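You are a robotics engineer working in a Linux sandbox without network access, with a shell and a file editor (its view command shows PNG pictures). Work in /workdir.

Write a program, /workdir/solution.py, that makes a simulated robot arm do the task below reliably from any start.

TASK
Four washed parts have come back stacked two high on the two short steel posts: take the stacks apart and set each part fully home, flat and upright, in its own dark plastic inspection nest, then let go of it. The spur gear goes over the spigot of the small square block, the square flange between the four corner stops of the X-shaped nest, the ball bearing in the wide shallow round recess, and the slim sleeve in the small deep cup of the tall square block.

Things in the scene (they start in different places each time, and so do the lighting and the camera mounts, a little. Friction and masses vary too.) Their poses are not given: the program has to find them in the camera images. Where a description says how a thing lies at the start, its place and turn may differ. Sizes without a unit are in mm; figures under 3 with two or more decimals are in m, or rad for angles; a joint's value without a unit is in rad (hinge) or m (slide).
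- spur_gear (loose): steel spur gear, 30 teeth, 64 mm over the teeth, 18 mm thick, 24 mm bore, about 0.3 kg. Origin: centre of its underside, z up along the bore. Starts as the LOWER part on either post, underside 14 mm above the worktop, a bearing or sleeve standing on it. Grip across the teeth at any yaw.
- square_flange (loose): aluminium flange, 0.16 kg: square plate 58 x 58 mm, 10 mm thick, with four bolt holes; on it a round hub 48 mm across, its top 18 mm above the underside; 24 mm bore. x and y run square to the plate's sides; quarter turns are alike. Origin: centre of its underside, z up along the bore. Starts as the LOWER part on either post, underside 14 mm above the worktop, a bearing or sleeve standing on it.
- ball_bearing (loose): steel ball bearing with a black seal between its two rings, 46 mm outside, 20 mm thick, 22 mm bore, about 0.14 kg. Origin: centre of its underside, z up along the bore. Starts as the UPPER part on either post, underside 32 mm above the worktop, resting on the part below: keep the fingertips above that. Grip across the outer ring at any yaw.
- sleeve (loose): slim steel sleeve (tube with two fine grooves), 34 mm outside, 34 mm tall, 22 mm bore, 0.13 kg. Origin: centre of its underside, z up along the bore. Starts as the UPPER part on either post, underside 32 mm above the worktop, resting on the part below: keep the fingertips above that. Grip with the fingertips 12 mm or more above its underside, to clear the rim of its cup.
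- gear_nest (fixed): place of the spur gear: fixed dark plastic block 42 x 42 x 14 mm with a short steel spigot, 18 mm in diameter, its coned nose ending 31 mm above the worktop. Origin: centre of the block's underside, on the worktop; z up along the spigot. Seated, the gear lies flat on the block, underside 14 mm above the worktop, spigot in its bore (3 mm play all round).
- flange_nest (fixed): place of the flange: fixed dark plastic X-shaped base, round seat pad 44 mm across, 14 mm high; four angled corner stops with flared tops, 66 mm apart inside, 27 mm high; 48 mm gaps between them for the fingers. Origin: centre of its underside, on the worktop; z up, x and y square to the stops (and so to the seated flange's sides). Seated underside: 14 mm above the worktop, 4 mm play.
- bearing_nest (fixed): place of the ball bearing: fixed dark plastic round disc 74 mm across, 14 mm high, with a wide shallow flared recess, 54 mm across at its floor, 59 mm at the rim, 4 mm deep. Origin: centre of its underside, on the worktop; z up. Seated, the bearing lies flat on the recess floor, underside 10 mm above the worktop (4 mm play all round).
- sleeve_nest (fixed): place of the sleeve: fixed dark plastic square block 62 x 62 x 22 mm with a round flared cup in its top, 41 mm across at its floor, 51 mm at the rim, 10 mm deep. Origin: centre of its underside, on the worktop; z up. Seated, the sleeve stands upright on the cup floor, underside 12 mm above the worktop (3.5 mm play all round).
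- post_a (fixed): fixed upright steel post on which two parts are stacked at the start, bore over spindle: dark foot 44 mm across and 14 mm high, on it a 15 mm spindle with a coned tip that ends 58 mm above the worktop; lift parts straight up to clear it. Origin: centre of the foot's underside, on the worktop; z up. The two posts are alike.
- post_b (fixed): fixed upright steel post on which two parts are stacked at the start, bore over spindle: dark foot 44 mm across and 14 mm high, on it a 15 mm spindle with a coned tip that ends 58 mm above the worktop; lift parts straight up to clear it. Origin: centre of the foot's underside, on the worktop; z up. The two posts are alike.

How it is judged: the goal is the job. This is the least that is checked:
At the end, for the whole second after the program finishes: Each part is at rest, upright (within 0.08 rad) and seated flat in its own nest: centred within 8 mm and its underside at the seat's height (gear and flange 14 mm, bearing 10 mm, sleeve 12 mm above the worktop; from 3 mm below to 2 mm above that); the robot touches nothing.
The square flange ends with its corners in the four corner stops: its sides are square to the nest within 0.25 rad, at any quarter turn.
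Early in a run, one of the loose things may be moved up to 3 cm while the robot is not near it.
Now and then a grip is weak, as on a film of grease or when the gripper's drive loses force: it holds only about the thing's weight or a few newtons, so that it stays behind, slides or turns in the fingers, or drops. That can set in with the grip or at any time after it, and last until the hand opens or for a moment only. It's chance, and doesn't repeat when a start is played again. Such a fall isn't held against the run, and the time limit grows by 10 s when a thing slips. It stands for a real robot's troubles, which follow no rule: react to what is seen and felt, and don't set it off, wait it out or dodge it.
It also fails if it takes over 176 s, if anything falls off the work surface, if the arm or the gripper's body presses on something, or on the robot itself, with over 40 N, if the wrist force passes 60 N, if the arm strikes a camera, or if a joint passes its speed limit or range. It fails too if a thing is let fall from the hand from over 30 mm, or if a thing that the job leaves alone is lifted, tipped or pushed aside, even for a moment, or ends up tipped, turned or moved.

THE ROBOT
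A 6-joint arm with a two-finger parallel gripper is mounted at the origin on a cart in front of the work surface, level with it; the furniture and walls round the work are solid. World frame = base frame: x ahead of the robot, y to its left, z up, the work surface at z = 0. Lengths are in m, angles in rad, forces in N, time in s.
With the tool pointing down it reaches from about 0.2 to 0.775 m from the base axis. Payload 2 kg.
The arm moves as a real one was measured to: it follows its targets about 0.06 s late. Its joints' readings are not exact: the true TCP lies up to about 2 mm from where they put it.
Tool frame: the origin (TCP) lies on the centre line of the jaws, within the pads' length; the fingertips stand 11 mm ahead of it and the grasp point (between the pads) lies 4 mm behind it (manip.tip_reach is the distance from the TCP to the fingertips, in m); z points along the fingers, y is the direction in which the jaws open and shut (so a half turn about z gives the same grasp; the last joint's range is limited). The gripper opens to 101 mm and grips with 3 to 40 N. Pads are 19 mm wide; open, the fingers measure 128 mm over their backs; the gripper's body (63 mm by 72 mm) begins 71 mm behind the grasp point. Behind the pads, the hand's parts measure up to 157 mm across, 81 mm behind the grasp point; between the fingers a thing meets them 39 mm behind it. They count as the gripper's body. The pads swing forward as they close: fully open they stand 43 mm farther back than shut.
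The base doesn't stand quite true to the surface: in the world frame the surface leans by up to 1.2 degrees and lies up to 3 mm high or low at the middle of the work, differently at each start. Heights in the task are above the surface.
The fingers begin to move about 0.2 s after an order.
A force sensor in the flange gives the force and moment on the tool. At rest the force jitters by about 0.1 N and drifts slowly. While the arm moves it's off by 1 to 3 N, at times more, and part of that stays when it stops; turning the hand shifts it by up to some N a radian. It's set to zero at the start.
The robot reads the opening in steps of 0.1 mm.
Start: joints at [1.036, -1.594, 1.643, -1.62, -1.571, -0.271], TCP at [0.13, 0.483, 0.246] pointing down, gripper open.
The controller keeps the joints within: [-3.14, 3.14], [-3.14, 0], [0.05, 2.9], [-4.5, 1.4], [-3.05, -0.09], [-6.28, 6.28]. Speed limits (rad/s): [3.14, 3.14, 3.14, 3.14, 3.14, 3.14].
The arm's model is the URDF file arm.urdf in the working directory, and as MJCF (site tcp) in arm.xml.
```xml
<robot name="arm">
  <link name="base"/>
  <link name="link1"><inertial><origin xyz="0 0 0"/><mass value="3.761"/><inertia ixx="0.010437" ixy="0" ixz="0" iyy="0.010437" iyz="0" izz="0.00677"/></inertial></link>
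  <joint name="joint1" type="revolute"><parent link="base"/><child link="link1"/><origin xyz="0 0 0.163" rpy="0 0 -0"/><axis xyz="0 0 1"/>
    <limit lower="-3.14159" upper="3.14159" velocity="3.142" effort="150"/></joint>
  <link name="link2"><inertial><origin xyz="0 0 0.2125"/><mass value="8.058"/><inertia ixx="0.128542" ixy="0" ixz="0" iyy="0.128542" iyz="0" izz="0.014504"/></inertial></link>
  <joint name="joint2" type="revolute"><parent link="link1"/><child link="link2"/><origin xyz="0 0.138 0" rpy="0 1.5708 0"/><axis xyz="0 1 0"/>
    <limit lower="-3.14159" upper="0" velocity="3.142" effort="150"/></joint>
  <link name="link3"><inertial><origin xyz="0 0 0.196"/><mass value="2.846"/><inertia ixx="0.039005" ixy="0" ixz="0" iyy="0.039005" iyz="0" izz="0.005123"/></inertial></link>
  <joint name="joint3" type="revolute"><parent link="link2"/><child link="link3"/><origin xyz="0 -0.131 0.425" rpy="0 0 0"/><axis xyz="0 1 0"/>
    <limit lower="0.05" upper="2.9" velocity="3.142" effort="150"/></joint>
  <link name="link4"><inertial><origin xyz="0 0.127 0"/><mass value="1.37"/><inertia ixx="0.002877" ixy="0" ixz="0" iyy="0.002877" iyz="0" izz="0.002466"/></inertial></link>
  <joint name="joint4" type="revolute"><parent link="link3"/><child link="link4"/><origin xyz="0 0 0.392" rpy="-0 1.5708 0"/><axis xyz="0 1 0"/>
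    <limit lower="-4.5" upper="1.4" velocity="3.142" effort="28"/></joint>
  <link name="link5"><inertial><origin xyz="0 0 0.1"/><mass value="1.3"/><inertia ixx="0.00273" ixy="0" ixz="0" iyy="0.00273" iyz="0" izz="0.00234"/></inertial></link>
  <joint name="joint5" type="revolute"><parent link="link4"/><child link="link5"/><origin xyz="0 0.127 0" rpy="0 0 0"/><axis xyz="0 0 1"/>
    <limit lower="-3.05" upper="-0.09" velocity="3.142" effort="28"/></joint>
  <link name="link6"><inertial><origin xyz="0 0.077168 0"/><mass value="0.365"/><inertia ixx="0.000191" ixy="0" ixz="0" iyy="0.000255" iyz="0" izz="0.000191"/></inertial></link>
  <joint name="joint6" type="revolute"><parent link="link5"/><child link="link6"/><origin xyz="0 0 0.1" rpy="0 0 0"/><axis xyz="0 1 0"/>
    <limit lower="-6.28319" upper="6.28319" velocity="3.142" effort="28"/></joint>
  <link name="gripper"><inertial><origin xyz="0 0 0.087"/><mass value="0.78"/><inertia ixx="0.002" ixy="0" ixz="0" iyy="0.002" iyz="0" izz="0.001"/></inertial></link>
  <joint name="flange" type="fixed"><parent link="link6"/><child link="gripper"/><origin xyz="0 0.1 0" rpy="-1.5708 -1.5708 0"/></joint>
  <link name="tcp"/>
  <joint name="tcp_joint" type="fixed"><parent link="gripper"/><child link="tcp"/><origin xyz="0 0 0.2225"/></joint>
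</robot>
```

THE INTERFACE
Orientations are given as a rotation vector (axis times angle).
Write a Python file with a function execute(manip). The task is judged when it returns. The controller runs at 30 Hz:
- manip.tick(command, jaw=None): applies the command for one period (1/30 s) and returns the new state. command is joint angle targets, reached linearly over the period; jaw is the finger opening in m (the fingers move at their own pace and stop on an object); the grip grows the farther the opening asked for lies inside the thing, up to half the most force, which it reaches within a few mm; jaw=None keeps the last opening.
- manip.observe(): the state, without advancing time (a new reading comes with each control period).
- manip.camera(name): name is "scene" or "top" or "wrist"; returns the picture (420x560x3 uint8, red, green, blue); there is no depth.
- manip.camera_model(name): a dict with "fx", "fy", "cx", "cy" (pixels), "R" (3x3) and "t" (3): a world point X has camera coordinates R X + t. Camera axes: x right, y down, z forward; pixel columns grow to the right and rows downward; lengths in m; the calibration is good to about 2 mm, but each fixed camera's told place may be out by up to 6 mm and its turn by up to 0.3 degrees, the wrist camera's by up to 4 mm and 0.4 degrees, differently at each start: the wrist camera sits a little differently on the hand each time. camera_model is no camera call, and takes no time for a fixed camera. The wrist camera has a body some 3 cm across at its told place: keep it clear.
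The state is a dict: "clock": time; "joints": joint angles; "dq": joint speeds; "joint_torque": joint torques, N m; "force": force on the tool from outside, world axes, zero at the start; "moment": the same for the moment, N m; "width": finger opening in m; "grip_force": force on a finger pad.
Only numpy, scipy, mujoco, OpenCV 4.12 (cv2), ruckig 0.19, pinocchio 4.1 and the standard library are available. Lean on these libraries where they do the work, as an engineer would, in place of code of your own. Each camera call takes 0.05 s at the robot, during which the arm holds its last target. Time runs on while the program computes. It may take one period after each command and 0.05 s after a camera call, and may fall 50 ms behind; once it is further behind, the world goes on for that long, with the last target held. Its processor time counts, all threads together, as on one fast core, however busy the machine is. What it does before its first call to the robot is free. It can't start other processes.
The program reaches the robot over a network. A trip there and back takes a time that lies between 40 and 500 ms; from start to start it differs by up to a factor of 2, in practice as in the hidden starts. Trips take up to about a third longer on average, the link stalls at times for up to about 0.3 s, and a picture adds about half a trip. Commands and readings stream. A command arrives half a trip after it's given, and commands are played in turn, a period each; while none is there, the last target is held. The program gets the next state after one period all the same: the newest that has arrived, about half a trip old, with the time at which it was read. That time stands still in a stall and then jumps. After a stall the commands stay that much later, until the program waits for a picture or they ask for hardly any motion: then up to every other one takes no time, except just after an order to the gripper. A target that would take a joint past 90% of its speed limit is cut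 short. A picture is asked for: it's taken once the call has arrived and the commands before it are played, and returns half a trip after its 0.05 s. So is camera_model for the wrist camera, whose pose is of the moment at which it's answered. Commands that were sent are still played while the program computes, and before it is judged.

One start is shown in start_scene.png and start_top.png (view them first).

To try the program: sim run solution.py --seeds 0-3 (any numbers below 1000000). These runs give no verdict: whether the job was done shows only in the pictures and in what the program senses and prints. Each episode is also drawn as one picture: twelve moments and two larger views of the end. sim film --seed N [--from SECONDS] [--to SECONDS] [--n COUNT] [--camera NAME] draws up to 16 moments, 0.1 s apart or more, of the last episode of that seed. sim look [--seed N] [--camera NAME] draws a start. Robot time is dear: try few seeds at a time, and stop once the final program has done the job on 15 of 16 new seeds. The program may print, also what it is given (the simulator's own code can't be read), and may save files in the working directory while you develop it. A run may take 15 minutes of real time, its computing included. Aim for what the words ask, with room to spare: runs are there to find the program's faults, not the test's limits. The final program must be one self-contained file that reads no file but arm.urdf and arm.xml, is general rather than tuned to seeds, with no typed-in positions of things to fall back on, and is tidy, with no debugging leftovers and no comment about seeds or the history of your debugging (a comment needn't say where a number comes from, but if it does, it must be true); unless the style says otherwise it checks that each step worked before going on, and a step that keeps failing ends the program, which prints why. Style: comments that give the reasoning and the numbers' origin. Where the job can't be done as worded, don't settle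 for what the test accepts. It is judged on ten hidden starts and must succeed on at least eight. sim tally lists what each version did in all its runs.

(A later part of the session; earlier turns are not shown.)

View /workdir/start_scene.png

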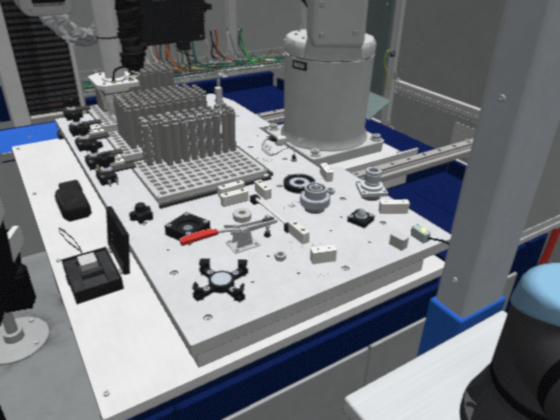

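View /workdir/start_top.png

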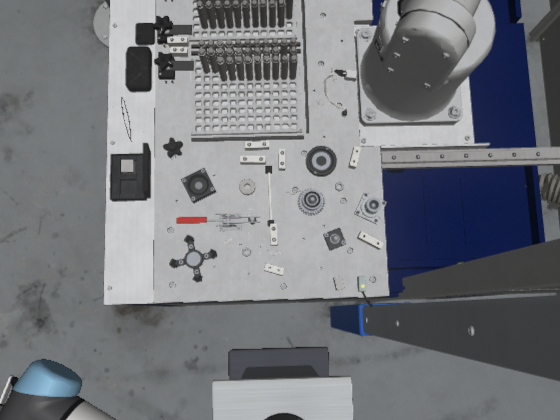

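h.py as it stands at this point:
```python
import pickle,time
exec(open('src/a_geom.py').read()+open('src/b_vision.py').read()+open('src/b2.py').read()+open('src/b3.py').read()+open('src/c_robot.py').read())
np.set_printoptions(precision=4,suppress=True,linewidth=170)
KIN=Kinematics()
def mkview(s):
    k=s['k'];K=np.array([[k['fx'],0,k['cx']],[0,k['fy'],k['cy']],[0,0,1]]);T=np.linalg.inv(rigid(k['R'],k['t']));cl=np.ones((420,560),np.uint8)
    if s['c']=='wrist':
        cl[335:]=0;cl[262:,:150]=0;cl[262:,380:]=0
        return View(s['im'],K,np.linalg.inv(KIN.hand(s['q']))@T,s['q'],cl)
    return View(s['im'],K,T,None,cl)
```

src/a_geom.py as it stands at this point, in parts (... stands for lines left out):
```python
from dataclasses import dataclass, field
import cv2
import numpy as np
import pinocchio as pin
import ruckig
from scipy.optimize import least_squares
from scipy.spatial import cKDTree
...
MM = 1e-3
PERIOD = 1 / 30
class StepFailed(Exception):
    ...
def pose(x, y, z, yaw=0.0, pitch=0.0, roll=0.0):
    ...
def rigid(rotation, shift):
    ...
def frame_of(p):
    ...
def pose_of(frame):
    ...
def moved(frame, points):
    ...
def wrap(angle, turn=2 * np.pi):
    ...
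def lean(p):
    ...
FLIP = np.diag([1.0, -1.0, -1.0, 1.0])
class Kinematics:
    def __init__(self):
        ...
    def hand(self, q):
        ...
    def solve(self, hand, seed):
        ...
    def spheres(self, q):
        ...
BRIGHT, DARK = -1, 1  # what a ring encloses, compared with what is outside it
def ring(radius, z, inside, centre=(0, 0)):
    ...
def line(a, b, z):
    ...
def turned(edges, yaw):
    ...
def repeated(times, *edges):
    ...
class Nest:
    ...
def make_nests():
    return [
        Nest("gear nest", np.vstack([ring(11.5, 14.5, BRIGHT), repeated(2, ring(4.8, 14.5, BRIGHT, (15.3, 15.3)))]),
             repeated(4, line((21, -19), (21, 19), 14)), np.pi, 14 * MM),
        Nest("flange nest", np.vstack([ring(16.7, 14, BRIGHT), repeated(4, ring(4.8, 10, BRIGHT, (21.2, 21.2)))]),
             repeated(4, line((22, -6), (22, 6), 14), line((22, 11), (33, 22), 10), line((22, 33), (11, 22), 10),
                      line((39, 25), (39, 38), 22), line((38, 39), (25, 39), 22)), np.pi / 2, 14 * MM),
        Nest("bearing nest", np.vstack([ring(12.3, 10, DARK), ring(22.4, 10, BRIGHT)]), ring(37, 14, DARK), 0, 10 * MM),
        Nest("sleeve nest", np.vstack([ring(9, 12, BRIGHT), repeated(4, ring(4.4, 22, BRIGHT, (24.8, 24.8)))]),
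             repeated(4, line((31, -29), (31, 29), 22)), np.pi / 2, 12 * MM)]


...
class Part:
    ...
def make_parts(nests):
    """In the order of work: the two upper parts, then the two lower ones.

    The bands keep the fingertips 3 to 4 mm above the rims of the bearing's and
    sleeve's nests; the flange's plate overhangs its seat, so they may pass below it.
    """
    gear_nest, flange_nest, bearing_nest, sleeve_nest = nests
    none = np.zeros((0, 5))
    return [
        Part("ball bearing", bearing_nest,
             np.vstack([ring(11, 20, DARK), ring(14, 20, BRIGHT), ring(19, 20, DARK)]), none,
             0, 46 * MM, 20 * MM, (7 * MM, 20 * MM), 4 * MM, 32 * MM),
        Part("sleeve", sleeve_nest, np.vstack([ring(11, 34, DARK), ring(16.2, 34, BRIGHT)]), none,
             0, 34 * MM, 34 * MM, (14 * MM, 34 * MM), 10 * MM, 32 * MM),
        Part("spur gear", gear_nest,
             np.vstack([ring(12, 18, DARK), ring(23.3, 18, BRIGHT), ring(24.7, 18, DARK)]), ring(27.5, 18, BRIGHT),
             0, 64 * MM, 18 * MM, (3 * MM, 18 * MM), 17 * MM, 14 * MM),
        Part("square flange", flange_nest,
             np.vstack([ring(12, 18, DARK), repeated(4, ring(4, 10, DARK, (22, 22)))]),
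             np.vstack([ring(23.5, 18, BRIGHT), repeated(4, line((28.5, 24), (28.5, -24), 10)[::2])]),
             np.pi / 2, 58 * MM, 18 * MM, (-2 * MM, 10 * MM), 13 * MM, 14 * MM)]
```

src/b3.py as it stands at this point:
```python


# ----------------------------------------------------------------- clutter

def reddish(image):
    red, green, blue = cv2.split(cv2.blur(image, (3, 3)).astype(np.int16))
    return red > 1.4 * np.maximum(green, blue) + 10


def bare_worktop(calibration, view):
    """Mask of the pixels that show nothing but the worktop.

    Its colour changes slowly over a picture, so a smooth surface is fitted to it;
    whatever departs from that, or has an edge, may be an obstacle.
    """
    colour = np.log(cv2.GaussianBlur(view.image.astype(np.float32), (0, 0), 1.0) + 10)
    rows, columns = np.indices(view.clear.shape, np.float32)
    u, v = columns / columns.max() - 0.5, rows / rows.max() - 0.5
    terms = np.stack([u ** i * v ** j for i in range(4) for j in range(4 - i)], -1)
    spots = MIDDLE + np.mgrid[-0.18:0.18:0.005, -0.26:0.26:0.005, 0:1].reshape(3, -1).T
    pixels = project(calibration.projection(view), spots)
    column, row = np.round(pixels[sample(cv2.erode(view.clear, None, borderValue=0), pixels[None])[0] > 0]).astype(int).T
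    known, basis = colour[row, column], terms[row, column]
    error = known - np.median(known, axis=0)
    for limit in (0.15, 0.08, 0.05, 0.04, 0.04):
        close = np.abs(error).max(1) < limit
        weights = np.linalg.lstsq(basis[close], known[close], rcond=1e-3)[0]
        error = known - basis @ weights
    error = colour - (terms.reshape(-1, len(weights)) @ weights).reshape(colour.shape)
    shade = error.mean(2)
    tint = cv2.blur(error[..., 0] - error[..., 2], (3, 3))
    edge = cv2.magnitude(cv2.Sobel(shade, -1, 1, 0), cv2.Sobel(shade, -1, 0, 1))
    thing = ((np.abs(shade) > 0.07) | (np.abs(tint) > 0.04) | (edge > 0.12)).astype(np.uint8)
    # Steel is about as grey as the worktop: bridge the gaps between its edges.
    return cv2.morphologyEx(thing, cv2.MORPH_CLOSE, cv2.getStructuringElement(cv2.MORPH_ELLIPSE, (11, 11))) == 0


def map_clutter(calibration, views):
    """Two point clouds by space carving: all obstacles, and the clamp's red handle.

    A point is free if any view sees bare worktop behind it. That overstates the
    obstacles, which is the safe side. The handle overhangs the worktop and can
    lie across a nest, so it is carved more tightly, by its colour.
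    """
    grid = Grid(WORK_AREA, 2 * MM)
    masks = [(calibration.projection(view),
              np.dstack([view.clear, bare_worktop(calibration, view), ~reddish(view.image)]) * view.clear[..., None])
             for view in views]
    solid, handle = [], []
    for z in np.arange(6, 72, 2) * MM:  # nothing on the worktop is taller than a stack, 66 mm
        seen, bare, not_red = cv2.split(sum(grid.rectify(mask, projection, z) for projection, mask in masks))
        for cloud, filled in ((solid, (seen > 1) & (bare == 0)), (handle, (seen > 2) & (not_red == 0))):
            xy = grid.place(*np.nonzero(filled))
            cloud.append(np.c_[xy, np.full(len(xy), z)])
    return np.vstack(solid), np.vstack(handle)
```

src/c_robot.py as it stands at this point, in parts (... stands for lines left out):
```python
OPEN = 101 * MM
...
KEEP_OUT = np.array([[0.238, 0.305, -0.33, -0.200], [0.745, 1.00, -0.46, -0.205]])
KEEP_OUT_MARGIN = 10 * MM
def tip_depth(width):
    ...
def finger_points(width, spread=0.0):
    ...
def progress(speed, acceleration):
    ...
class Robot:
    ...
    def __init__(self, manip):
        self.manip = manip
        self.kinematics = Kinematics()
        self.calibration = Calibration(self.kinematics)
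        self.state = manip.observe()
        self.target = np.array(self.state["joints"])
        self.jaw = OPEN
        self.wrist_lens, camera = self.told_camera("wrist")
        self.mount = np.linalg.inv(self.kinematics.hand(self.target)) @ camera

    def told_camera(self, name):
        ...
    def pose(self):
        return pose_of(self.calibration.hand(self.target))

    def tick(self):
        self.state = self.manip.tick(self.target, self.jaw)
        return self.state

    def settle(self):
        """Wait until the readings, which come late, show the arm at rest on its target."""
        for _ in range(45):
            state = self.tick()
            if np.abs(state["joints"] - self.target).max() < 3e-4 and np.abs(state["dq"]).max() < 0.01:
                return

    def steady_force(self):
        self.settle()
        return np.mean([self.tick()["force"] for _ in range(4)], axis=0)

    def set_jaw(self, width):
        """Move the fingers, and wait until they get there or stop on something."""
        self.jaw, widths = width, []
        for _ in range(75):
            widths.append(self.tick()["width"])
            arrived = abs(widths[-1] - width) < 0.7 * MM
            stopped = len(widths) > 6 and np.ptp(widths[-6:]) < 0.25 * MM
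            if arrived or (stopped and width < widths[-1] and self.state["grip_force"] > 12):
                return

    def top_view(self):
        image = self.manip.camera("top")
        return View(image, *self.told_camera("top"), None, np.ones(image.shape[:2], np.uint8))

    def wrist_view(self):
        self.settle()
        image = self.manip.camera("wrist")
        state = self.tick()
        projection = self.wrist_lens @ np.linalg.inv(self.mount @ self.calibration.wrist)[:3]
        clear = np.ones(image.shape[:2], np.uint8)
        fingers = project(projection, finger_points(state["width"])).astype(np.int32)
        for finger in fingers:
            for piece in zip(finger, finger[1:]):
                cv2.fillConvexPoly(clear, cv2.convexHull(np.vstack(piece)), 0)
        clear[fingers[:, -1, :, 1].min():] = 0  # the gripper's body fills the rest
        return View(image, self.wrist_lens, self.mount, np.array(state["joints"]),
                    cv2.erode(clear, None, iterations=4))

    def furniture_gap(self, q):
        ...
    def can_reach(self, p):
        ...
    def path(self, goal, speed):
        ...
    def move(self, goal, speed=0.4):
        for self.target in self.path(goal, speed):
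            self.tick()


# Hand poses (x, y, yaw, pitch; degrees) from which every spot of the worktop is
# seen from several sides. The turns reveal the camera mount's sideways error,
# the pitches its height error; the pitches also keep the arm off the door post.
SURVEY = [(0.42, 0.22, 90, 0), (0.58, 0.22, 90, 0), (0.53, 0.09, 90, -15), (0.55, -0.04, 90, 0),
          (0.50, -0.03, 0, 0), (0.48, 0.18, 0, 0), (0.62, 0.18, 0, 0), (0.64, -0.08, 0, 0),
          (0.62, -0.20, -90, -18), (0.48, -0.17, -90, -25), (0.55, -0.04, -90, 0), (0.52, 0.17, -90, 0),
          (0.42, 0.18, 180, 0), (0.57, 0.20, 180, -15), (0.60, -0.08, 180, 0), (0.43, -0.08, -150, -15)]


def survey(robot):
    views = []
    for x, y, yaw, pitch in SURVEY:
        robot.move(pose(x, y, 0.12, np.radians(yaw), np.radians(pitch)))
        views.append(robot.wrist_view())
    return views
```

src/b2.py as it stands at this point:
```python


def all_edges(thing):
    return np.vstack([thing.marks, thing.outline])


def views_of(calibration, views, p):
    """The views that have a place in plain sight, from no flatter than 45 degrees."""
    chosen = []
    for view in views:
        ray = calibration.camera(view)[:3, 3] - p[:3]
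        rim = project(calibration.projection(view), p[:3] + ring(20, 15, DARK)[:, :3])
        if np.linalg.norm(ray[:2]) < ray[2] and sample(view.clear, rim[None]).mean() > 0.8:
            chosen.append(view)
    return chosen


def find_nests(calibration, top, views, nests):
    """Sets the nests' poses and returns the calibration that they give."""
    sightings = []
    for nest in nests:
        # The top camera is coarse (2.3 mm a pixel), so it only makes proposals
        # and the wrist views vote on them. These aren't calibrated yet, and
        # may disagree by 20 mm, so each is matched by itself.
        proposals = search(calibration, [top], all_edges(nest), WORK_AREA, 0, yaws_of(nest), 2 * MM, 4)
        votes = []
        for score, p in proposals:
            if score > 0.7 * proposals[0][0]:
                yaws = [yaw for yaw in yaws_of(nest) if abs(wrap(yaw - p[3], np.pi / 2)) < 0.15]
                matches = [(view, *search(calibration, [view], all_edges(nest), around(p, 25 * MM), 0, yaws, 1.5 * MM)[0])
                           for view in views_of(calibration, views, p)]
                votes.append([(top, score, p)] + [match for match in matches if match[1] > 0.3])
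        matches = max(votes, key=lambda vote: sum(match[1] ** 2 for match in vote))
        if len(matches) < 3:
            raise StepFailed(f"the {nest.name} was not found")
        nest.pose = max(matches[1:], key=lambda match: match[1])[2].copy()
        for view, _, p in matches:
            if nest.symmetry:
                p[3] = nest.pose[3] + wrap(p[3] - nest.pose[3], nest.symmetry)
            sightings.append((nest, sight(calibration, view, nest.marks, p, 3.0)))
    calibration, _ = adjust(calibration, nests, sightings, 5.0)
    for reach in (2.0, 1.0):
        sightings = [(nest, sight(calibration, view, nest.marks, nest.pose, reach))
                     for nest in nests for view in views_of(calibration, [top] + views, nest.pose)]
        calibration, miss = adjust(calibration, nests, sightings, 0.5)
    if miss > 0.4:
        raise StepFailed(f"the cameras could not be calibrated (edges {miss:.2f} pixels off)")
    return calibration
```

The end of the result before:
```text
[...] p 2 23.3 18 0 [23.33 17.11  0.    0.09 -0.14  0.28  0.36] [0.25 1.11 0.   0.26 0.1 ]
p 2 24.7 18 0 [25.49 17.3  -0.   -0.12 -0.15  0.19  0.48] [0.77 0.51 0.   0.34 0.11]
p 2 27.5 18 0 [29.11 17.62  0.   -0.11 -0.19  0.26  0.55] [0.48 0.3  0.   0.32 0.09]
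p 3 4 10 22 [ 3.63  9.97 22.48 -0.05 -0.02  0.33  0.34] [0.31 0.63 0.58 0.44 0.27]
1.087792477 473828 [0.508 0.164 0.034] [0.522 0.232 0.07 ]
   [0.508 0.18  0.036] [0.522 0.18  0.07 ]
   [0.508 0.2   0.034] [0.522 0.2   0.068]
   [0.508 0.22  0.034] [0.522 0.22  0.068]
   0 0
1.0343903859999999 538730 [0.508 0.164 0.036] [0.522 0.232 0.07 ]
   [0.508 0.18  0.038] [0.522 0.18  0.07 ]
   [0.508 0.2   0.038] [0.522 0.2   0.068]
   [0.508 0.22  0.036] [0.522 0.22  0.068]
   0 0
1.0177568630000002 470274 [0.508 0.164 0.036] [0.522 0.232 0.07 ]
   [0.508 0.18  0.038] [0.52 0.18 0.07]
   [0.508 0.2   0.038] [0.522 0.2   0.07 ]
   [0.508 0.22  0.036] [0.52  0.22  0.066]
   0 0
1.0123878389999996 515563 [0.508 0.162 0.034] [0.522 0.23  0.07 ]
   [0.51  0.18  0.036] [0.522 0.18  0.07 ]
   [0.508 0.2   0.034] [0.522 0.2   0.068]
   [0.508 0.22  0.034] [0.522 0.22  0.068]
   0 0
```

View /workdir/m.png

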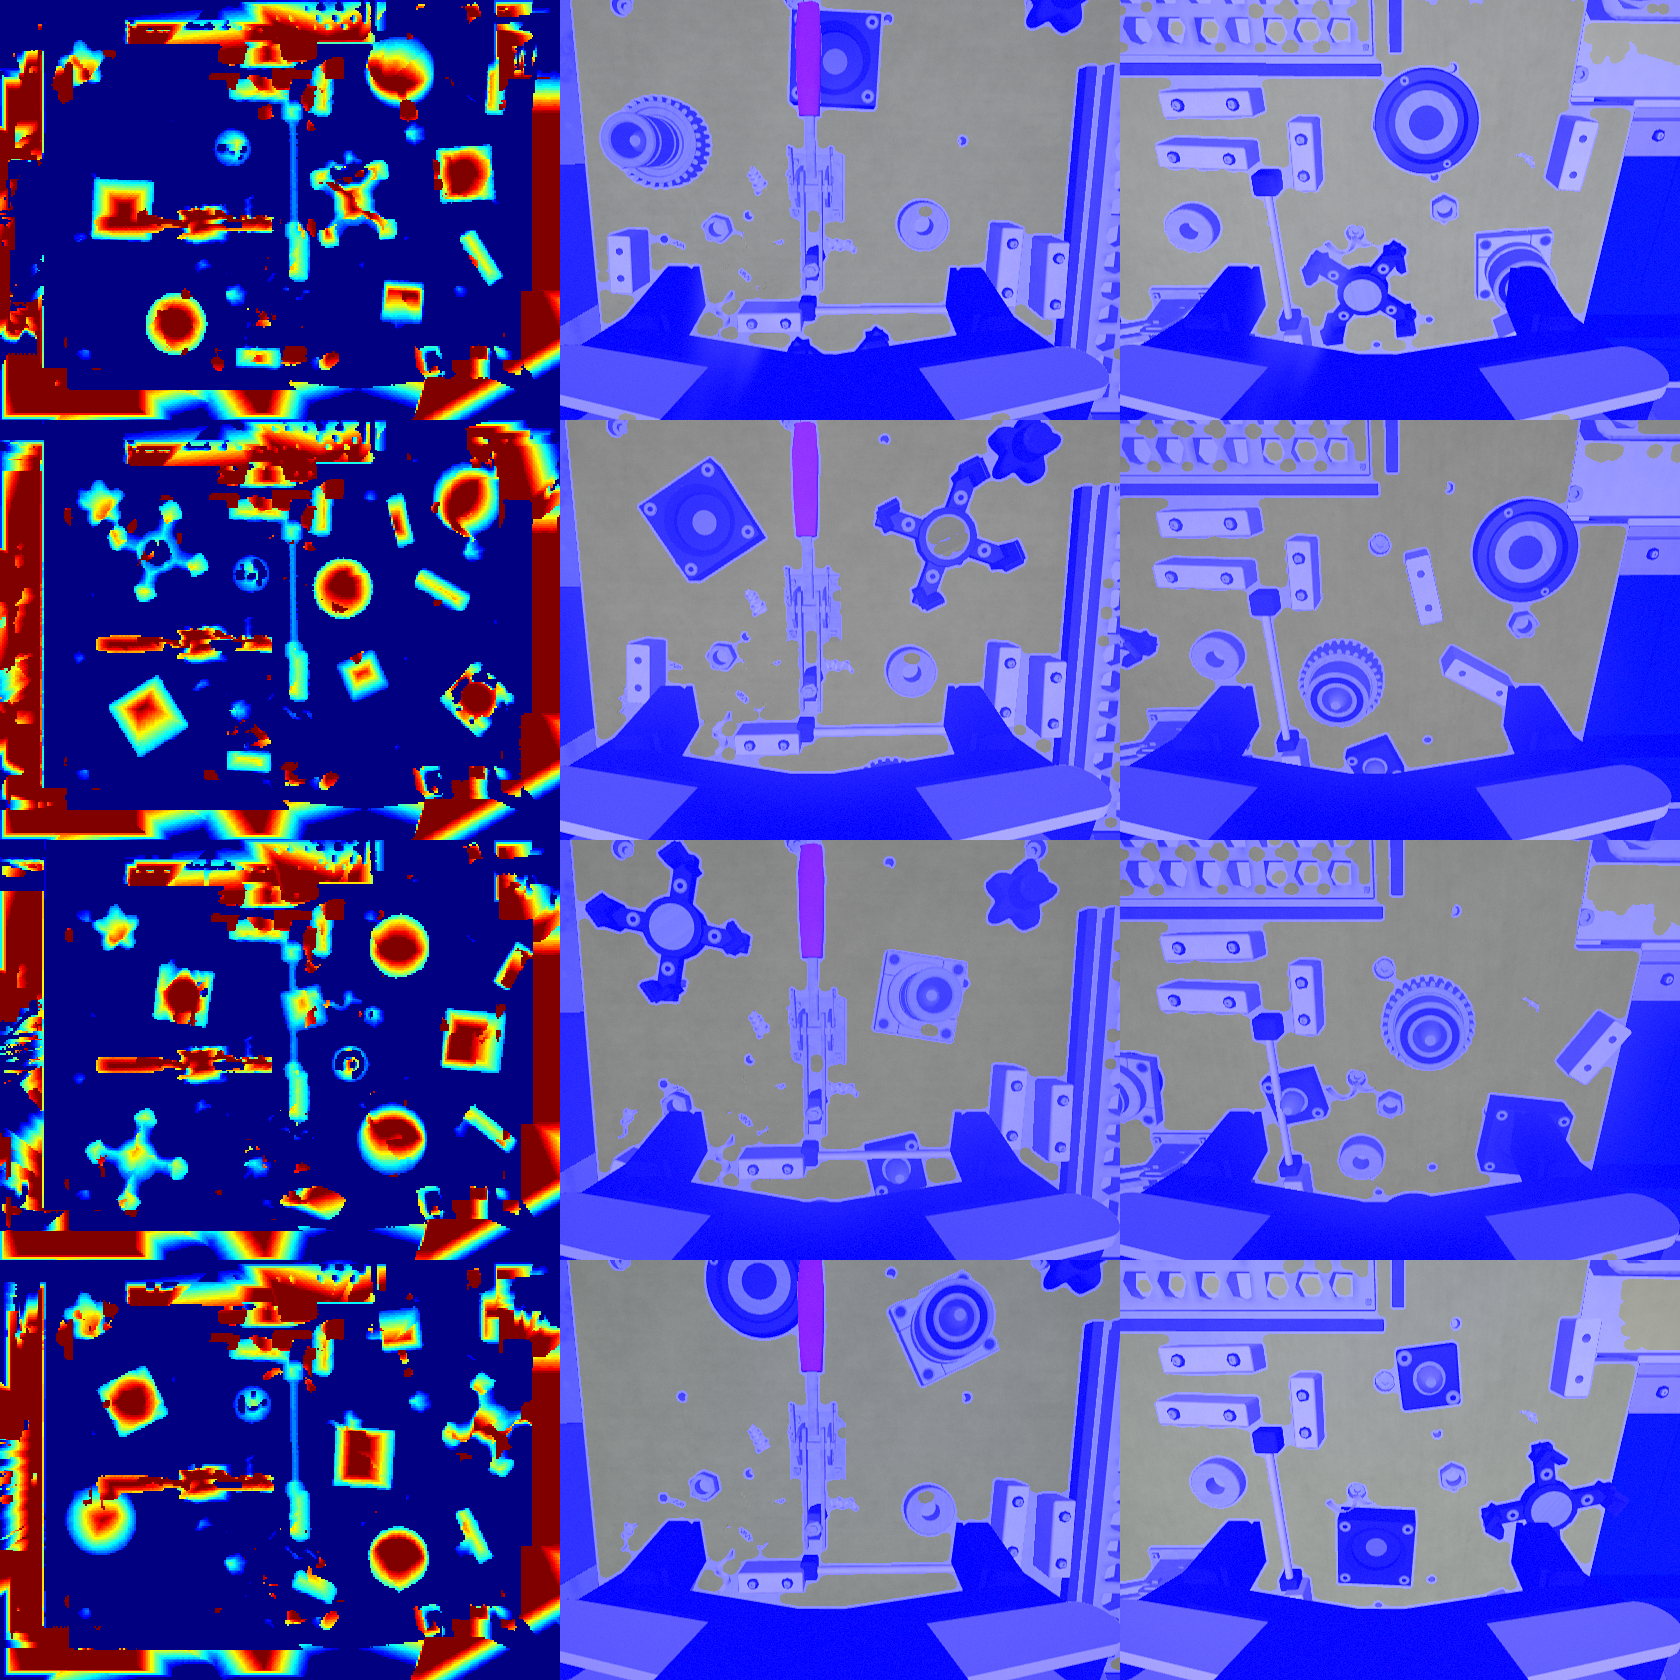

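```bash
cd /workdir; python3 - <<'E'
def sub(f,*prs):
    s=open(f).read()
    for a,b in prs:
        assert a in s,a; s=s.replace(a,b)
    open(f,'w').write(s)
sub('src/a_geom.py',("ring(16.7, 14","ring(16.5, 14"),("ring(4.8, 10, BRIGHT, (21.2, 21.2))","ring(5, 10, BRIGHT, (21.5, 21.5))"),("ring(12.3, 10, DARK), ring(22.4","ring(12.4, 10, DARK), ring(22.5"),("ring(4.4, 22, BRIGHT, (24.8, 24.8))","ring(4.5, 22, BRIGHT, (25, 25))"),
("ring(11, 20, DARK), ring(14, 20, BRIGHT), ring(19, 20, DARK)","ring(11, 19.2, DARK), ring(14, 19.2, BRIGHT), ring(19.1, 19.2, DARK)"),
("np.vstack([ring(11, 34, DARK), ring(16.2, 34, BRIGHT)]), none","ring(11, 33, DARK), np.vstack([ring(16.2, 33, BRIGHT), ring(17.3, 33, DARK)])"))
sub('src/b3.py',('''        for cloud, filled in ((solid, (seen > 1) & (bare == 0)), (handle, (seen > 2) & (not_red == 0))):
''','''        # Two or three views leave ghosts in mid-air; they only count near the worktop.
        enough = seen >= (2 if z < 25 * MM else 4)
        for cloud, filled in ((solid, enough & (bare == 0)), (handle, enough & (not_red == 0))):
'''),('''    return np.vstack(solid), np.vstack(handle)''','''    # From above, only the handle's widest slice is carved truly; it is some 10 mm thick.
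    widest = np.array([len(layer) for layer in handle]) >= 0.9 * max(map(len, handle))
    middle = handle[int(np.median(np.flatnonzero(widest)))]
    return np.vstack(solid), np.vstack([middle + [0, 0, dz * MM] for dz in (-5, -2, 2, 5)])'''))
sub('src/c_robot.py',('''        self.state = self.manip.tick(self.target, self.jaw)
''','''        self.state = self.manip.tick(self.target, self.jaw)
        if self.held_width and self.lost_at is None and self.state["width"] < self.held_width - 3 * MM:
            self.lost_at = pose_of(self.calibration.hand(self.state["joints"]))
'''),('''        self.jaw = OPEN
''','''        self.jaw = OPEN
        self.held_width = None  # set while a part is in the hand
        self.lost_at = None     # where the fingers closed on nothing, if they did
'''),('''            self.tick()


# Hand''','''            self.tick()

    def feel(self, goal, speed, limit=6.0):
        """Move until the force changes by `limit`; returns that force, or None if it didn't.

        The default is twice what the sensor errs by in motion. News of a touch comes
        late, so the target goes back to where the arm stood when it was felt.
        """
        rest = self.steady_force()
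        targets = self.path(goal, speed)
        for i in range(len(targets) + 45):
            self.target = targets[min(i, len(targets) - 1)]
            state = self.tick()
            if np.linalg.norm(state["force"] - rest) > limit:
                self.target = np.array(state["joints"])
                self.settle()
                return state["force"] - rest
            if i >= len(targets) and self.at_rest():
                break
        return None


# Hand'''),('''    def settle(self):
        """Wait until the readings, which come late, show the arm at rest on its target."""
        for _ in range(45):
            state = self.tick()
            if np.abs(state["joints"] - self.target).max() < 3e-4 and np.abs(state["dq"]).max() < 0.01:
                return
''','''    def at_rest(self):
        return np.abs(self.state["joints"] - self.target).max() < 3e-4 and np.abs(self.state["dq"]).max() < 0.01

    def settle(self, at_least=0.0):
        """Wait until the readings, which come late, show the arm at rest on its target."""
        until = self.state["clock"] + at_least
        for _ in range(60):
            if self.tick()["clock"] >= until and self.at_rest():
                return
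'''),("                self.settle()\n                return state","                self.settle(0.5)\n                return state"),
('''[(0.42, 0.22, 90, 0), (0.58, 0.22, 90, 0), (0.53, 0.09, 90, -15), (0.55, -0.04, 90, 0),
          (0.50, -0.03, 0, 0), (0.48, 0.18, 0, 0), (0.62, 0.18, 0, 0), (0.64, -0.08, 0, 0),
          (0.62, -0.20, -90, -18), (0.48, -0.17, -90, -25), (0.55, -0.04, -90, 0), (0.52, 0.17, -90, 0),
          (0.42, 0.18, 180, 0), (0.57, 0.20, 180, -15), (0.60, -0.08, 180, 0), (0.43, -0.08, -150, -15)]''',
'''[(0.42, 0.20, 90, 0), (0.58, 0.18, 90, 0), (0.53, 0.08, 90, -15), (0.62, -0.11, 90, 0),
          (0.50, -0.12, 90, 15), (0.46, 0.16, 0, 0), (0.62, 0.18, 0, 0), (0.64, -0.09, 0, 0),
          (0.50, -0.12, -45, -15), (0.47, -0.13, -90, -20), (0.64, -0.13, -90, -5), (0.55, 0.16, -90, 0),
          (0.44, 0.18, 180, 0), (0.59, 0.20, 180, -15), (0.66, -0.10, 180, 0), (0.50, -0.10, -150, -15)]'''),
("pose(x, y, 0.12, np","pose(x, y, 0.14, np"))
E
cat > src/b4.py <<'E'


# --------------------------------------------------------- measuring parts

FOUND = 0.6  # share of a part's marks that must be seen where its pose puts them


def nudged(part, p, change):
    """A part's pose, shifted along the worktop's axes and turned about its top face's centre."""
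    frame = frame_of(p)
    top = moved(frame, np.array([0, 0, part.height]))
    rotation = pin.exp3(change[3:]) @ frame[:3, :3]
    return rigid(rotation, top + change[:3] - rotation[:, 2] * part.height)


def best_frame(calibration, views, part, frames):
    """Of many trial frames, the one whose edges lie best on the pictures' edges."""
    edges = all_edges(part)
    step = 0.8 * MM * np.c_[edges[:, 3:], np.zeros(len(edges))]
    frames, score = np.array(frames), 0
    for view in views:
        cameras = (calibration.projection(view) @ frames).transpose(0, 2, 1)
        rays = [side @ cameras[:, :3] + cameras[:, 3:] for side in (edges[:, :3] - step, edges[:, :3] + step)]
        dark, bright = (ray[..., :2] / ray[..., 2:] for ray in rays)
        rise = (sample(view.grey, bright) - sample(view.grey, dark)) * sample(view.clear, dark)
        score = score + (rise / (np.abs(rise) + 0.08)).mean(1)
    return frames[np.argmax(score)]


def fit_part(calibration, views, part, guess, spread):
    """Refine a pose, given how far off it may be (x, y, z, tilt).
    Returns the pose, and the share of the marks that agree with it."""
    scale = np.r_[spread, spread[3], 0.2 if part.symmetry else 0]
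    x = np.zeros(6)
    projections = [calibration.projection(view) for view in views]
    for reach in (3.0, 1.5):
        p = pose_of(nudged(part, guess, x * scale))
        sightings = [sight(calibration, view, part.marks, p, reach) for view in views]

        def residuals(x):
            frame = nudged(part, guess, x * scale)
            misses = [s.misses(projection, frame) for s, projection in zip(sightings, projections)]
            return np.r_[soften(np.concatenate(misses), reach / 3), 0.5 * x]

        x = least_squares(residuals, x, max_nfev=20, ftol=1e-4).x
    frame = nudged(part, guess, x * scale)
    agreeing = sum((np.abs(s.misses(projection, frame)) < 0.8).sum() for s, projection in zip(sightings, projections))
    expected = max(sum(s.expected for s in sightings), 0.5 * len(part.marks) * len(views))
    return pose_of(frame), agreeing / expected


def find_part(calibration, views, part, area, heights, decoys=()):
    """The pose of a part that stands, or leans by up to 35 degrees, in an area; else None.

    `decoys` are the known places of other round holes that could pass for its bore.
    """
    proposals = [match for z in heights
                 for match in search(calibration, views, all_edges(part), area, z, yaws_of(part), 1.25 * MM, 2)]
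    proposals.sort(key=lambda match: -match[0])
    steps = np.array([-2, 0, 2]) * MM
    tilts = [(a, b) for a in np.linspace(-0.6, 0.6, 9) for b in np.linspace(-0.6, 0.6, 9) if np.hypot(a, b) < 0.65]
    best, best_share = None, FOUND
    for _, guess in proposals[:6]:
        seeing = views_of(calibration, views, guess)
        if len(seeing) < 2:
            continue
        p, share = fit_part(calibration, seeing, part, guess, (3 * MM, 3 * MM, 4 * MM, 0.1))
        if share < FOUND:
            frames = [nudged(part, guess, np.array([x, y, 0, a, b, 0])) for x in steps for y in steps for a, b in tilts]
            guess = pose_of(best_frame(calibration, seeing, part, frames))
            p, share = fit_part(calibration, seeing, part, guess, (3 * MM, 3 * MM, 4 * MM, 0.1))
        top = moved(frame_of(p), np.array([0, 0, part.height]))
        if share > best_share and all(np.linalg.norm(top - decoy) > 10 * MM for decoy in decoys):
            best, best_share = p, share
            if share > 0.8:
                break
    if best is not None and lean(best) < 0.07:  # no more than the measurement's own error
        level = np.r_[best[:4], 0, 0]
        best, _ = fit_part(calibration, views_of(calibration, views, best) or views, part, level, (3 * MM, 3 * MM, 4 * MM, 0))
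    return best


def part_in_hand(calibration, view, part, expected):
    """Where a held part is, if it has slid or turned in the fingers.

    Returns `expected` itself if it hasn't, and None if it can't be made out.
    One view gives depth poorly, but a part slides the way it is pulled: down.
    """
    spread = (0.7 * MM, 0.7 * MM, 4 * MM, 0.1)
    p, share = fit_part(calibration, [view], part, expected, spread)
    if share < 0.8:
        ahead, hinge = calibration.hand(view.q)[:3, :2].T
        frames = [nudged(part, expected, np.r_[(ahead * out + [0, 0, up]) * MM, hinge * turn])
                  for up in range(-18, 5, 2) for out in range(-6, 7, 2) for turn in np.linspace(-0.7, 0.7, 15)]
        guess = pose_of(best_frame(calibration, [view], part, frames))
        p, share = max((p, share), fit_part(calibration, [view], part, guess, spread), key=lambda fit: fit[1])
    if share < FOUND:
        return None
    change = pose_of(np.linalg.inv(frame_of(expected)) @ frame_of(p))
    return expected if np.linalg.norm(change[:3]) < 2.5 * MM and lean(change) < 0.08 else p
E
cat > src/d_job.py <<'E'


# ---------------------------------------------------------------- planning

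CARRY_HEIGHT = 80 * MM  # of a part's underside: 14 mm over the tallest stack
SPREAD_TO_PICK = 6 * MM  # per finger: several times the measuring error
SPREAD_TO_RELEASE = 4 * MM
SQUEEZE = 7 * MM  # the grip is at its full force within a few mm


def raised(p, dz, shift=(0, 0)):
    return p + pose(*shift, dz)


def body_points(part):
    """Points all over a part's outside, in its own frame."""
    if not part.symmetry:
        return np.vstack([ring(radius, z, DARK)[:, :3] for z in np.linspace(0, part.height / MM, 6)
                          for radius in np.arange(part.width / 2 / MM, 8, -6)])
    plate = [repeated(4, line((29, -29), (29, 29), z)) for z in (0, 5, 10)]
    return np.vstack(plate + [ring(radius, 18, DARK) for radius in (12, 18, 24)])[:, :3]


def grip_frame(part, pitch):
    """The hand's frame in a part's frame, for a grip pitched about the jaw axis.

    The pads stay parallel to the part's axis at any pitch, so the part can be kept
    upright while the wrist leans away from the door post or the clamp. Negative
    pitches swing the camera up, away from the worktop.
    """
    # On the worktop itself, stay 3 mm above it, and more if the part leans.
    floor = 3 * MM + (part.width / 2 + 20 * MM) * np.sin(lean(part.pose)) - part.pose[2]
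    tip = max(part.band[0], min(floor, part.band[1] - 5 * MM)) + 9.5 * MM * abs(np.sin(pitch))  # a pad's corner dips
    middle = (tip + part.band[1]) / 2
    back = tip_depth(part.width) - (middle - tip) / np.cos(pitch)
    return frame_of(pose(back * np.sin(pitch), 0, middle + back * np.cos(pitch), 0, pitch))


@dataclass
class Approach:
    """A way for the hand to reach, or leave, a part at a place."""
    cost: float
    hand: np.ndarray   # its pose there
    part: np.ndarray   # the part's pose there, turned to match the hand
    aside: np.ndarray  # level offset at which it comes down, to get round the clamp's handle
    tight: bool        # something may be in the fingers' way

    @property
    def above(self):
        return raised(self.hand, CARRY_HEIGHT - self.part[2], self.aside)


class Site:
    """A place where a part is picked up or set down, and the obstacles round it."""

    def __init__(self, robot, part, place, obstacles, handle, sideways):
        self.robot, self.part = robot, part
        self.obstacles = cKDTree(obstacles[np.linalg.norm(obstacles[:, :2] - place[:2], axis=1) < 0.13])
        self.handle = cKDTree(handle)
        self.place, self.asides = self.ways_past_handle(place, sideways)

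    def ways_past_handle(self, place, sideways):
        """Straight down if possible; else 2 mm off centre, which the play allows;
        else down beside the handle and in under it, just over the nest's rim."""
        body = moved(frame_of(place), body_points(self.part))
        headings = ring(5, 0, DARK)[:, 3:]
        none = np.zeros(2)

        def gap(offset, aside):
            swept = body + np.r_[offset, 0] + self.track(aside, 12)[:, None]
            return self.handle.query(swept, distance_upper_bound=20 * MM)[0].min()

        if gap(none, none) > 3 * MM:
            return place, [none]
        offset = max(2 * MM * headings, key=lambda offset: gap(offset, none))
        if gap(offset, none) > 1.5 * MM:
            return raised(place, 0, offset), [none]
        asides = []
        for heading in headings if sideways else []:
            clear = (heading * out * MM for out in (8, 16, 25, 35, 50) if gap(none, heading * out * MM) > 3 * MM)
            asides += list(clear)[:1]
        return place, asides

    def track(self, aside, count):
        """Offsets from the place along the way out."""
        low = self.part.entry + 2 * MM
        if not aside.any():
            return np.linspace([0, 0, 0], [0, 0, 50 * MM], count)
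        return np.vstack([[0, 0, 0], np.linspace([0, 0, low], [*aside, low], count),
                          np.linspace([*aside, low], [*aside, 50 * MM], count)])

    def best_approach(self, grip, spread, yaw_now):
        """The turn about the part's axis that leaves the fingers most room, or None."""
        fingers = finger_points(self.part.width, spread).reshape(-1, 3)
        options = []
        for turn in np.arange(0, 6.28, self.part.symmetry or np.pi / 12):
            part_frame = frame_of(self.place) @ frame_of(pose(0, 0, 0, turn))
            hand, points = pose_of(part_frame @ grip), moved(part_frame @ grip, fingers)
            for aside in self.asides if points[:, 2].min() > 1.5 * MM else []:
                swept = points + self.track(aside, 4)[:, None]
                if np.isfinite(self.handle.query(swept, distance_upper_bound=3 * MM)[0]).any():
                    continue
                gaps = self.obstacles.query(swept, distance_upper_bound=10 * MM)[0].min(0)
                # The map overstates obstacles, so nearness is a cost and not a ban.
                cost = 8 * (np.clip(1 - gaps / (10 * MM), 0, 1) ** 3).sum()
                cost += 0.3 * abs(wrap(hand[3] - yaw_now)) + 100 * np.linalg.norm(aside)
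                options.append(Approach(cost, hand, pose_of(part_frame), aside, gaps.min() < 4 * MM))
        for option in sorted(options, key=lambda option: option.cost):
            if self.robot.can_reach(option.hand) and self.robot.can_reach(option.above):
                return option
        return None


# ----------------------------------------------------------------- the job

class Blocked(StepFailed):
    """There is no room to move a part into its nest."""


class Job:
    ATTEMPTS = 4
    # Contact is stiff and felt late: touches at 4.5 mm/s peaked at 21 N in trials.
    # So 3 mm/s where a touch is due, and 8 mm/s where one is merely possible.
    TOUCH_SPEED, WARY_SPEED = 3 * MM, 8 * MM

    def __init__(self, manip):
        self.robot = Robot(manip)
        self.nests = make_nests()
        self.parts = make_parts(self.nests)
        self.posts = []
        self.clutter = self.handle = None

    def run(self):
        self.map_cell()
        blocked, free_posts = [], []
        for part, post in zip(self.parts[:2], self.posts):
            if self.try_transfer(part, blocked):
                free_posts.append(post)
        for post in reversed(free_posts):
            self.try_transfer(self.identify_lower_part(post), blocked, located=True)
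        if blocked:
            raise StepFailed("; ".join(blocked))

    def try_transfer(self, part, blocked, located=False):
        """A part with no way into its nest is left, so that the others still get done."""
        try:
            if not located:
                self.locate(part, part.pose)
            self.transfer(part)
            return True
        except Blocked as reason:
            blocked.append(str(reason))
            return False

    def transfer(self, part):
        for _ in range(self.ATTEMPTS):
            self.locate(part, self.carry(part))
            offset = part.pose[:3] - raised(part.nest.pose, part.nest.seat)[:3]
            twist = wrap(part.pose[3] - part.nest.pose[3], part.symmetry) if part.symmetry else 0
            # A seated part is within the play (4 mm at most) of the centre.
            if np.linalg.norm(offset[:2]) < 5 * MM and abs(offset[2]) < 2 * MM and lean(part.pose) < 0.07 and abs(twist) < 0.2:
                print(f"{part.name}: seated, {np.linalg.norm(offset[:2]) / MM:.1f} mm off centre")
                return
            print(f"{part.name}: not seated, found {np.round(offset / MM)} mm from its seat")
        raise StepFailed(f"the {part.name} is not seated after {self.ATTEMPTS} attempts")

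    # -- looking

    def map_cell(self):
        robot = self.robot
        top = robot.top_view()
        views = survey(robot)
        robot.calibration = find_nests(robot.calibration, top, views, self.nests)
        for part in self.parts[:2]:
            part.pose = find_part(robot.calibration, views, part, WORK_AREA, [part.start], self.decoys(part))
            if part.pose is None:
                raise StepFailed(f"the {part.name} was not found")
            self.posts.append(pose(*part.pose[:2], 0))
        self.clutter, self.handle = map_clutter(robot.calibration, views)
        # The stacks will change, so they are cut out and stood in for by known shapes.
        for post in self.posts:
            self.clutter = self.clutter[np.linalg.norm(self.clutter[:, :2] - post[:2], axis=1) > 42 * MM]

    def decoys(self, part):
        others = [raised(other.pose, other.height) for other in self.parts if other is not part and other.pose is not None]
        return [p[:3] for p in others + [raised(nest.pose, nest.seat) for nest in self.nests]]

    def look_at(self, place):
        """Two wrist views of a place, from at least 70 mm apart, with little travel."""
        robot, views, eyes = self.robot, [], []
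        robot.jaw = OPEN
        options = [pose(place[0] - side * np.sin(yaw), place[1] + side * np.cos(yaw), 0.1, yaw, pitch)
                   for yaw in robot.pose[3] + np.arange(12) * np.pi / 6
                   for side in (-0.04, 0.04, -0.11, 0.11) for pitch in (0, -0.2, 0.2, -0.4)]
        for _ in range(2):
            now = robot.pose
            options.sort(key=lambda p: np.abs(wrap(p[3:] - now[3:])).sum() + 3 * abs(p[4])
                         + 3 * np.linalg.norm(p[:2] - now[:2]) + 20 * np.linalg.norm(p[:2] - place[:2]))
            for p in options:
                eye = (frame_of(p) @ robot.mount)[:3, 3]
                if all(np.linalg.norm(eye - other) > 0.07 for other in eyes) and robot.can_reach(p):
                    robot.move(p)
                    robot.set_jaw(OPEN)
                    views.append(robot.wrist_view())
                    eyes.append(eye)
                    break
            else:
                raise StepFailed(f"the arm can't look at {np.round(place[:2], 3)}")
        return views

    def identify_lower_part(self, post):
        views = self.look_at(post)
        for part in self.parts[2:]:
            if part.pose is None:
                part.pose = find_part(self.robot.calibration, views, part, around(post, 12 * MM), [part.start])
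                if part.pose is not None:
                    return part
        raise StepFailed("the lower part of a stack was not recognised")

    def locate(self, part, likely):
        """Measure a part's pose: where it should be, else round there, else anywhere."""
        calibration, decoys = self.robot.calibration, self.decoys(part)
        any_height = np.arange(0, 36, 5) * MM
        views = self.look_at(likely)
        p = find_part(calibration, views, part, around(likely, 12 * MM), [likely[2]], decoys)
        if p is None:
            p = find_part(calibration, views, part, around(likely, 0.11), any_height, decoys)
            if p is None:
                p = find_part(calibration, survey(self.robot), part, WORK_AREA, any_height[::2], decoys)
            if p is not None:
                p = find_part(calibration, self.look_at(p), part, around(p, 20 * MM), any_height, decoys)
        if p is None:
            raise StepFailed(f"the {part.name} is lost, or lies so that it can't be gripped")
        part.pose = p

    # -- planning

    def site(self, part, place, in_nest):
        cloud = [self.clutter]
        if np.linalg.norm(place[:2] - part.nest.pose[:2]) < 10 * MM:
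            # The grips are made to clear the part's own nest, which the map overstates.
            local = moved(np.linalg.inv(frame_of(part.nest.pose)), self.clutter)
            cloud = [self.clutter[np.abs(local[:, :2]).max(1) > part.nest.outline[:, 0].max() + 3 * MM]]
        for post in self.posts:  # a spindle of 15 mm, known to within the bore's play
            if np.linalg.norm(place[:2] - post[:2]) > 10 * MM:
                cloud += [post[:3] + ring(11 if z > 14 else 25, z, DARK)[:, :3] for z in range(2, 60, 4)]
                if all(other.pose is None or np.linalg.norm(other.pose[:2] - post[:2]) > 0.01 for other in self.parts[2:]):
                    cloud += [post[:3] + ring(36, z, DARK)[:, :3] for z in (16, 24, 32)]
        cloud += [moved(frame_of(other.pose), body_points(other))
                  for other in self.parts if other is not part and other.pose is not None]
        return Site(self.robot, part, place, np.vstack(cloud), self.handle, in_nest)

    def plan(self, part):
        """The pitch must be the same at both ends, so they are chosen together."""
        source = self.site(part, part.pose, False)
        target = self.site(part, raised(part.nest.pose, part.nest.seat), True)
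        best, best_cost = None, np.inf
        for degrees in range(0, 40, 5):
            cost = 0.6 * degrees  # an upright hand grips best
            if cost > best_cost:
                break
            grip = grip_frame(part, -np.radians(degrees))
            pick = source.best_approach(grip, SPREAD_TO_PICK, self.robot.pose[3])
            put = pick and target.best_approach(grip, SPREAD_TO_RELEASE, pick.hand[3])
            if put and cost + pick.cost + put.cost < best_cost:
                best, best_cost = (pick, put, target), cost + pick.cost + put.cost
        if best is None:
            cause = "there is no room for the hand" if source.asides and target.asides else "the clamp's handle is in the way"
            raise Blocked(f"the {part.name} can't be moved to its nest: {cause}")
        return best

    # -- handling

    def carry(self, part):
        """One attempt to take a part to its nest. Returns where to look for it afterwards."""
        robot = self.robot
        pick, put, target = self.plan(part)
        if not self.pick_up(part, pick):
            self.let_go(part, pick)
            return pick.part
        held = self.check_grip(part, pick)
        if robot.lost_at is not None:
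            print(f"{part.name}: slipped out on lifting")
            self.let_go(part, pick)
            return pick.part
        if held is not None:
            # The grip may still be weak: better a fresh one than a drop on the way.
            print(f"{part.name}: moved in the fingers, putting it back to grip again")
            self.set_down(part, pick, wary_from=CARRY_HEIGHT - pick.part[2])
            self.let_go(part, pick)
            return pick.part
        robot.move(put.above, 0.3)
        held = self.check_grip(part, put)
        if robot.lost_at is not None:
            print(f"{part.name}: dropped on the way")
            dropped_at = pose(*robot.lost_at[:2], 0)
            self.let_go(part, put)
            return dropped_at
        if held is not None:
            print(f"{part.name}: moved in the fingers, allowing for it")
            put = target.best_approach(held, SPREAD_TO_RELEASE, put.hand[3]) or put
            robot.move(put.above, 0.1)
        self.set_down(part, put, wary_from=part.entry + 2 * MM)
        self.let_go(part, put)
        return put.part

    def pick_up(self, part, pick):
        robot = self.robot
        robot.jaw = part.width + 2 * SPREAD_TO_PICK
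        robot.move(pick.above)
        robot.set_jaw(robot.jaw)
        if not pick.tight:
            robot.move(raised(pick.hand, part.band[1] - part.band[0]), 0.08)
        if robot.feel(pick.hand, self.WARY_SPEED) is not None:
            print(f"{part.name}: a finger touched something on the way down")
            return False
        robot.set_jaw(part.width - SQUEEZE)
        if abs(robot.state["width"] - part.width) > 2.5 * MM or robot.state["grip_force"] < 12:
            print(f"{part.name}: poor grip, {robot.state['width'] / MM:.1f} mm and {robot.state['grip_force']:.0f} N")
            return False
        robot.held_width = part.width
        if robot.feel(pick.above, 40 * MM, limit=15) is not None:
            print(f"{part.name}: snagged on lifting")
            robot.feel(pick.hand, self.WARY_SPEED, limit=15)
            return False
        return True

    def check_grip(self, part, approach):
        """With the hand above a place: its frame in the part's, if that isn't as planned."""
        view = self.robot.wrist_view()
        expected = approach.part + approach.above - approach.hand
        p = part_in_hand(self.robot.calibration, view, part, expected)
        if p is None or p is expected:
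            return None
        return np.linalg.inv(frame_of(p)) @ frame_of(approach.above)

    def set_down(self, part, put, wary_from):
        """Lower a part until it is felt to rest."""
        robot = self.robot
        near = raised(put.hand, wary_from)
        if put.tight or put.aside.any():
            for stop in (raised(near, 0, put.aside), near):
                if robot.feel(stop, self.WARY_SPEED) is not None:
                    raise StepFailed(f"the {part.name} ran into something above its nest")
        else:
            robot.move(near, 0.08)
        goal = put.hand.copy()
        for _ in range(5):
            force = None
            if robot.pose[2] > goal[2] + 3 * MM:
                force = robot.feel(raised(goal, 2 * MM), self.WARY_SPEED)
            if force is None:
                force = robot.feel(raised(goal, -2 * MM), self.TOUCH_SPEED)
            if force is None or robot.pose[2] < goal[2] + 1.5 * MM:
                return
            # Stopped short. A flare or cone pushes the part towards the centre: follow it.
            push = np.linalg.norm(force[:2])
            shift = 1.5 * MM * force[:2] / push if push > 2 else np.zeros(2)
            goal = raised(goal, 0, shift)
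            robot.move(raised(robot.pose, 1 * MM, shift), self.WARY_SPEED)

    def let_go(self, part, approach):
        robot = self.robot
        robot.held_width = robot.lost_at = None
        robot.set_jaw(max(robot.jaw, part.width + 2 * SPREAD_TO_RELEASE))
        if approach.aside.any() and robot.pose[2] < approach.above[2] - 10 * MM:
            robot.move(raised(approach.hand, part.entry + 2 * MM), 0.03)
            robot.move(raised(robot.pose, 0, approach.aside), 0.03)
        robot.move(raised(robot.pose, approach.above[2] - robot.pose[2]), 0.12)


def execute(manip):
    try:
        Job(manip).run()
        print("All four parts are seated.")
    except StepFailed as reason:
        print(f"Stopped: {reason}")
E
cat > dbg.py <<'E'

# ---- development wrapper
import pickle,time
np.set_printoptions(precision=4,suppress=True,linewidth=170)
_ex=execute;LOG=dict(views=[],calls=[],st=[]);RB=[]
def _w(o,n,f):
    g=o[n] if isinstance(o,dict) else getattr(o,n)
    def h(*a,**k):
        r=g(*a,**k);f(r,*a,**k);return r
    o.__setitem__(n,h) if isinstance(o,dict) else setattr(o,n,h)
_p=print
def print(*a): _p('%.1f'%(RB[0].state['clock'] if RB else 0),*a)
_w(Robot,'__init__',lambda r,s,m:RB.append(s))
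for n in('wrist_view','top_view'):_w(Robot,n,lambda r,s:LOG['views'].append(r))
_w(Robot,'tick',lambda r,s:LOG['st'].append(np.r_[r['clock'],r['width'],r['grip_force'],r['force'],r['joints'],s.jaw,s.held_width or 0]))
VERB=__VERB__
def _fn(r,c,t,v,N): LOG['cal']=r.values;LOG['nests']=[n.pose for n in N];VERB and print('cal',(r.values*1e3).round(1),[n.pose[[0,1,3]] for n in N])
_w(globals(),'find_nests',_fn)
def _fp(r,c,v,part,area,h,d=()): LOG['calls'].append(('find',part.name,[LOG['views'].index(x) for x in v],area,h,d,r));(VERB or r is None) and print(' find',part.name,r)
_w(globals(),'find_part',_fp)
def _ih(r,c,v,part,e): LOG['calls'].append(('hand',part.name,[LOG['views'].index(v)],e,r));r is not e and print(' inhand',None if r is None else r-e)
_w(globals(),'part_in_hand',_ih)
_w(Job,'plan',lambda r,s,p:print(' plan',p.name,*['%s c%.1f %s %s'%(a.hand[:5].round(3),a.cost,'T' if a.tight else '',a.aside if a.aside.any() else '') for a in r[:2]]))
_w(Robot,'feel',lambda r,s,g,sp,limit=0:(r is not None and (VERB or sp>.0035) or r is None and sp<.0035) and print(' felt',r,'%.1f'%((s.pose[2]-g[2])*1e3),sp))
def _save():
    LOG2=dict(LOG,views=[(v.image,v.lens,v.told,v.q,v.clear) for v in LOG['views']]);name='d/run_%d.pk'%(LOG['views'][0].told[0,3]*1e5);pickle.dump(LOG2,open(name,'wb'));print(name)
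def execute(m):
    for k in('views','calls','st'):LOG[k]=[]
    RB.clear()
    try:_ex(m)
    finally:_save()
E
cat > mk.sh <<'E'
cd /workdir; cat src/head.py src/a_geom.py src/b_vision.py src/b2.py src/b4.py src/b3.py src/c_robot.py src/d_job.py > solution.py
(cat solution.py; sed "s/__VERB__/${1:-1}/" dbg.py) > dev.py
E
touch src/head.py; sh mk.sh; sim run dev.py --seeds 3
```

```text
seed 3: ran (14.64 s, 0.06 s of it while the program computed)
  peaks (forces smoothed over 0.04 s; joint_speed as a share of its limit): {'wrist_N': 2.8, 'joint_speed': 0.57}
  printed:
    13.2 Stopped: the arm has no clear way to [ 0.5   -0.12   0.14  -0.785 -0.262  0.   ]
    13.2 d/run_29558.pk
seed 3 drawn, picture: /workdir/pics/film_9_3.png
1 run
```

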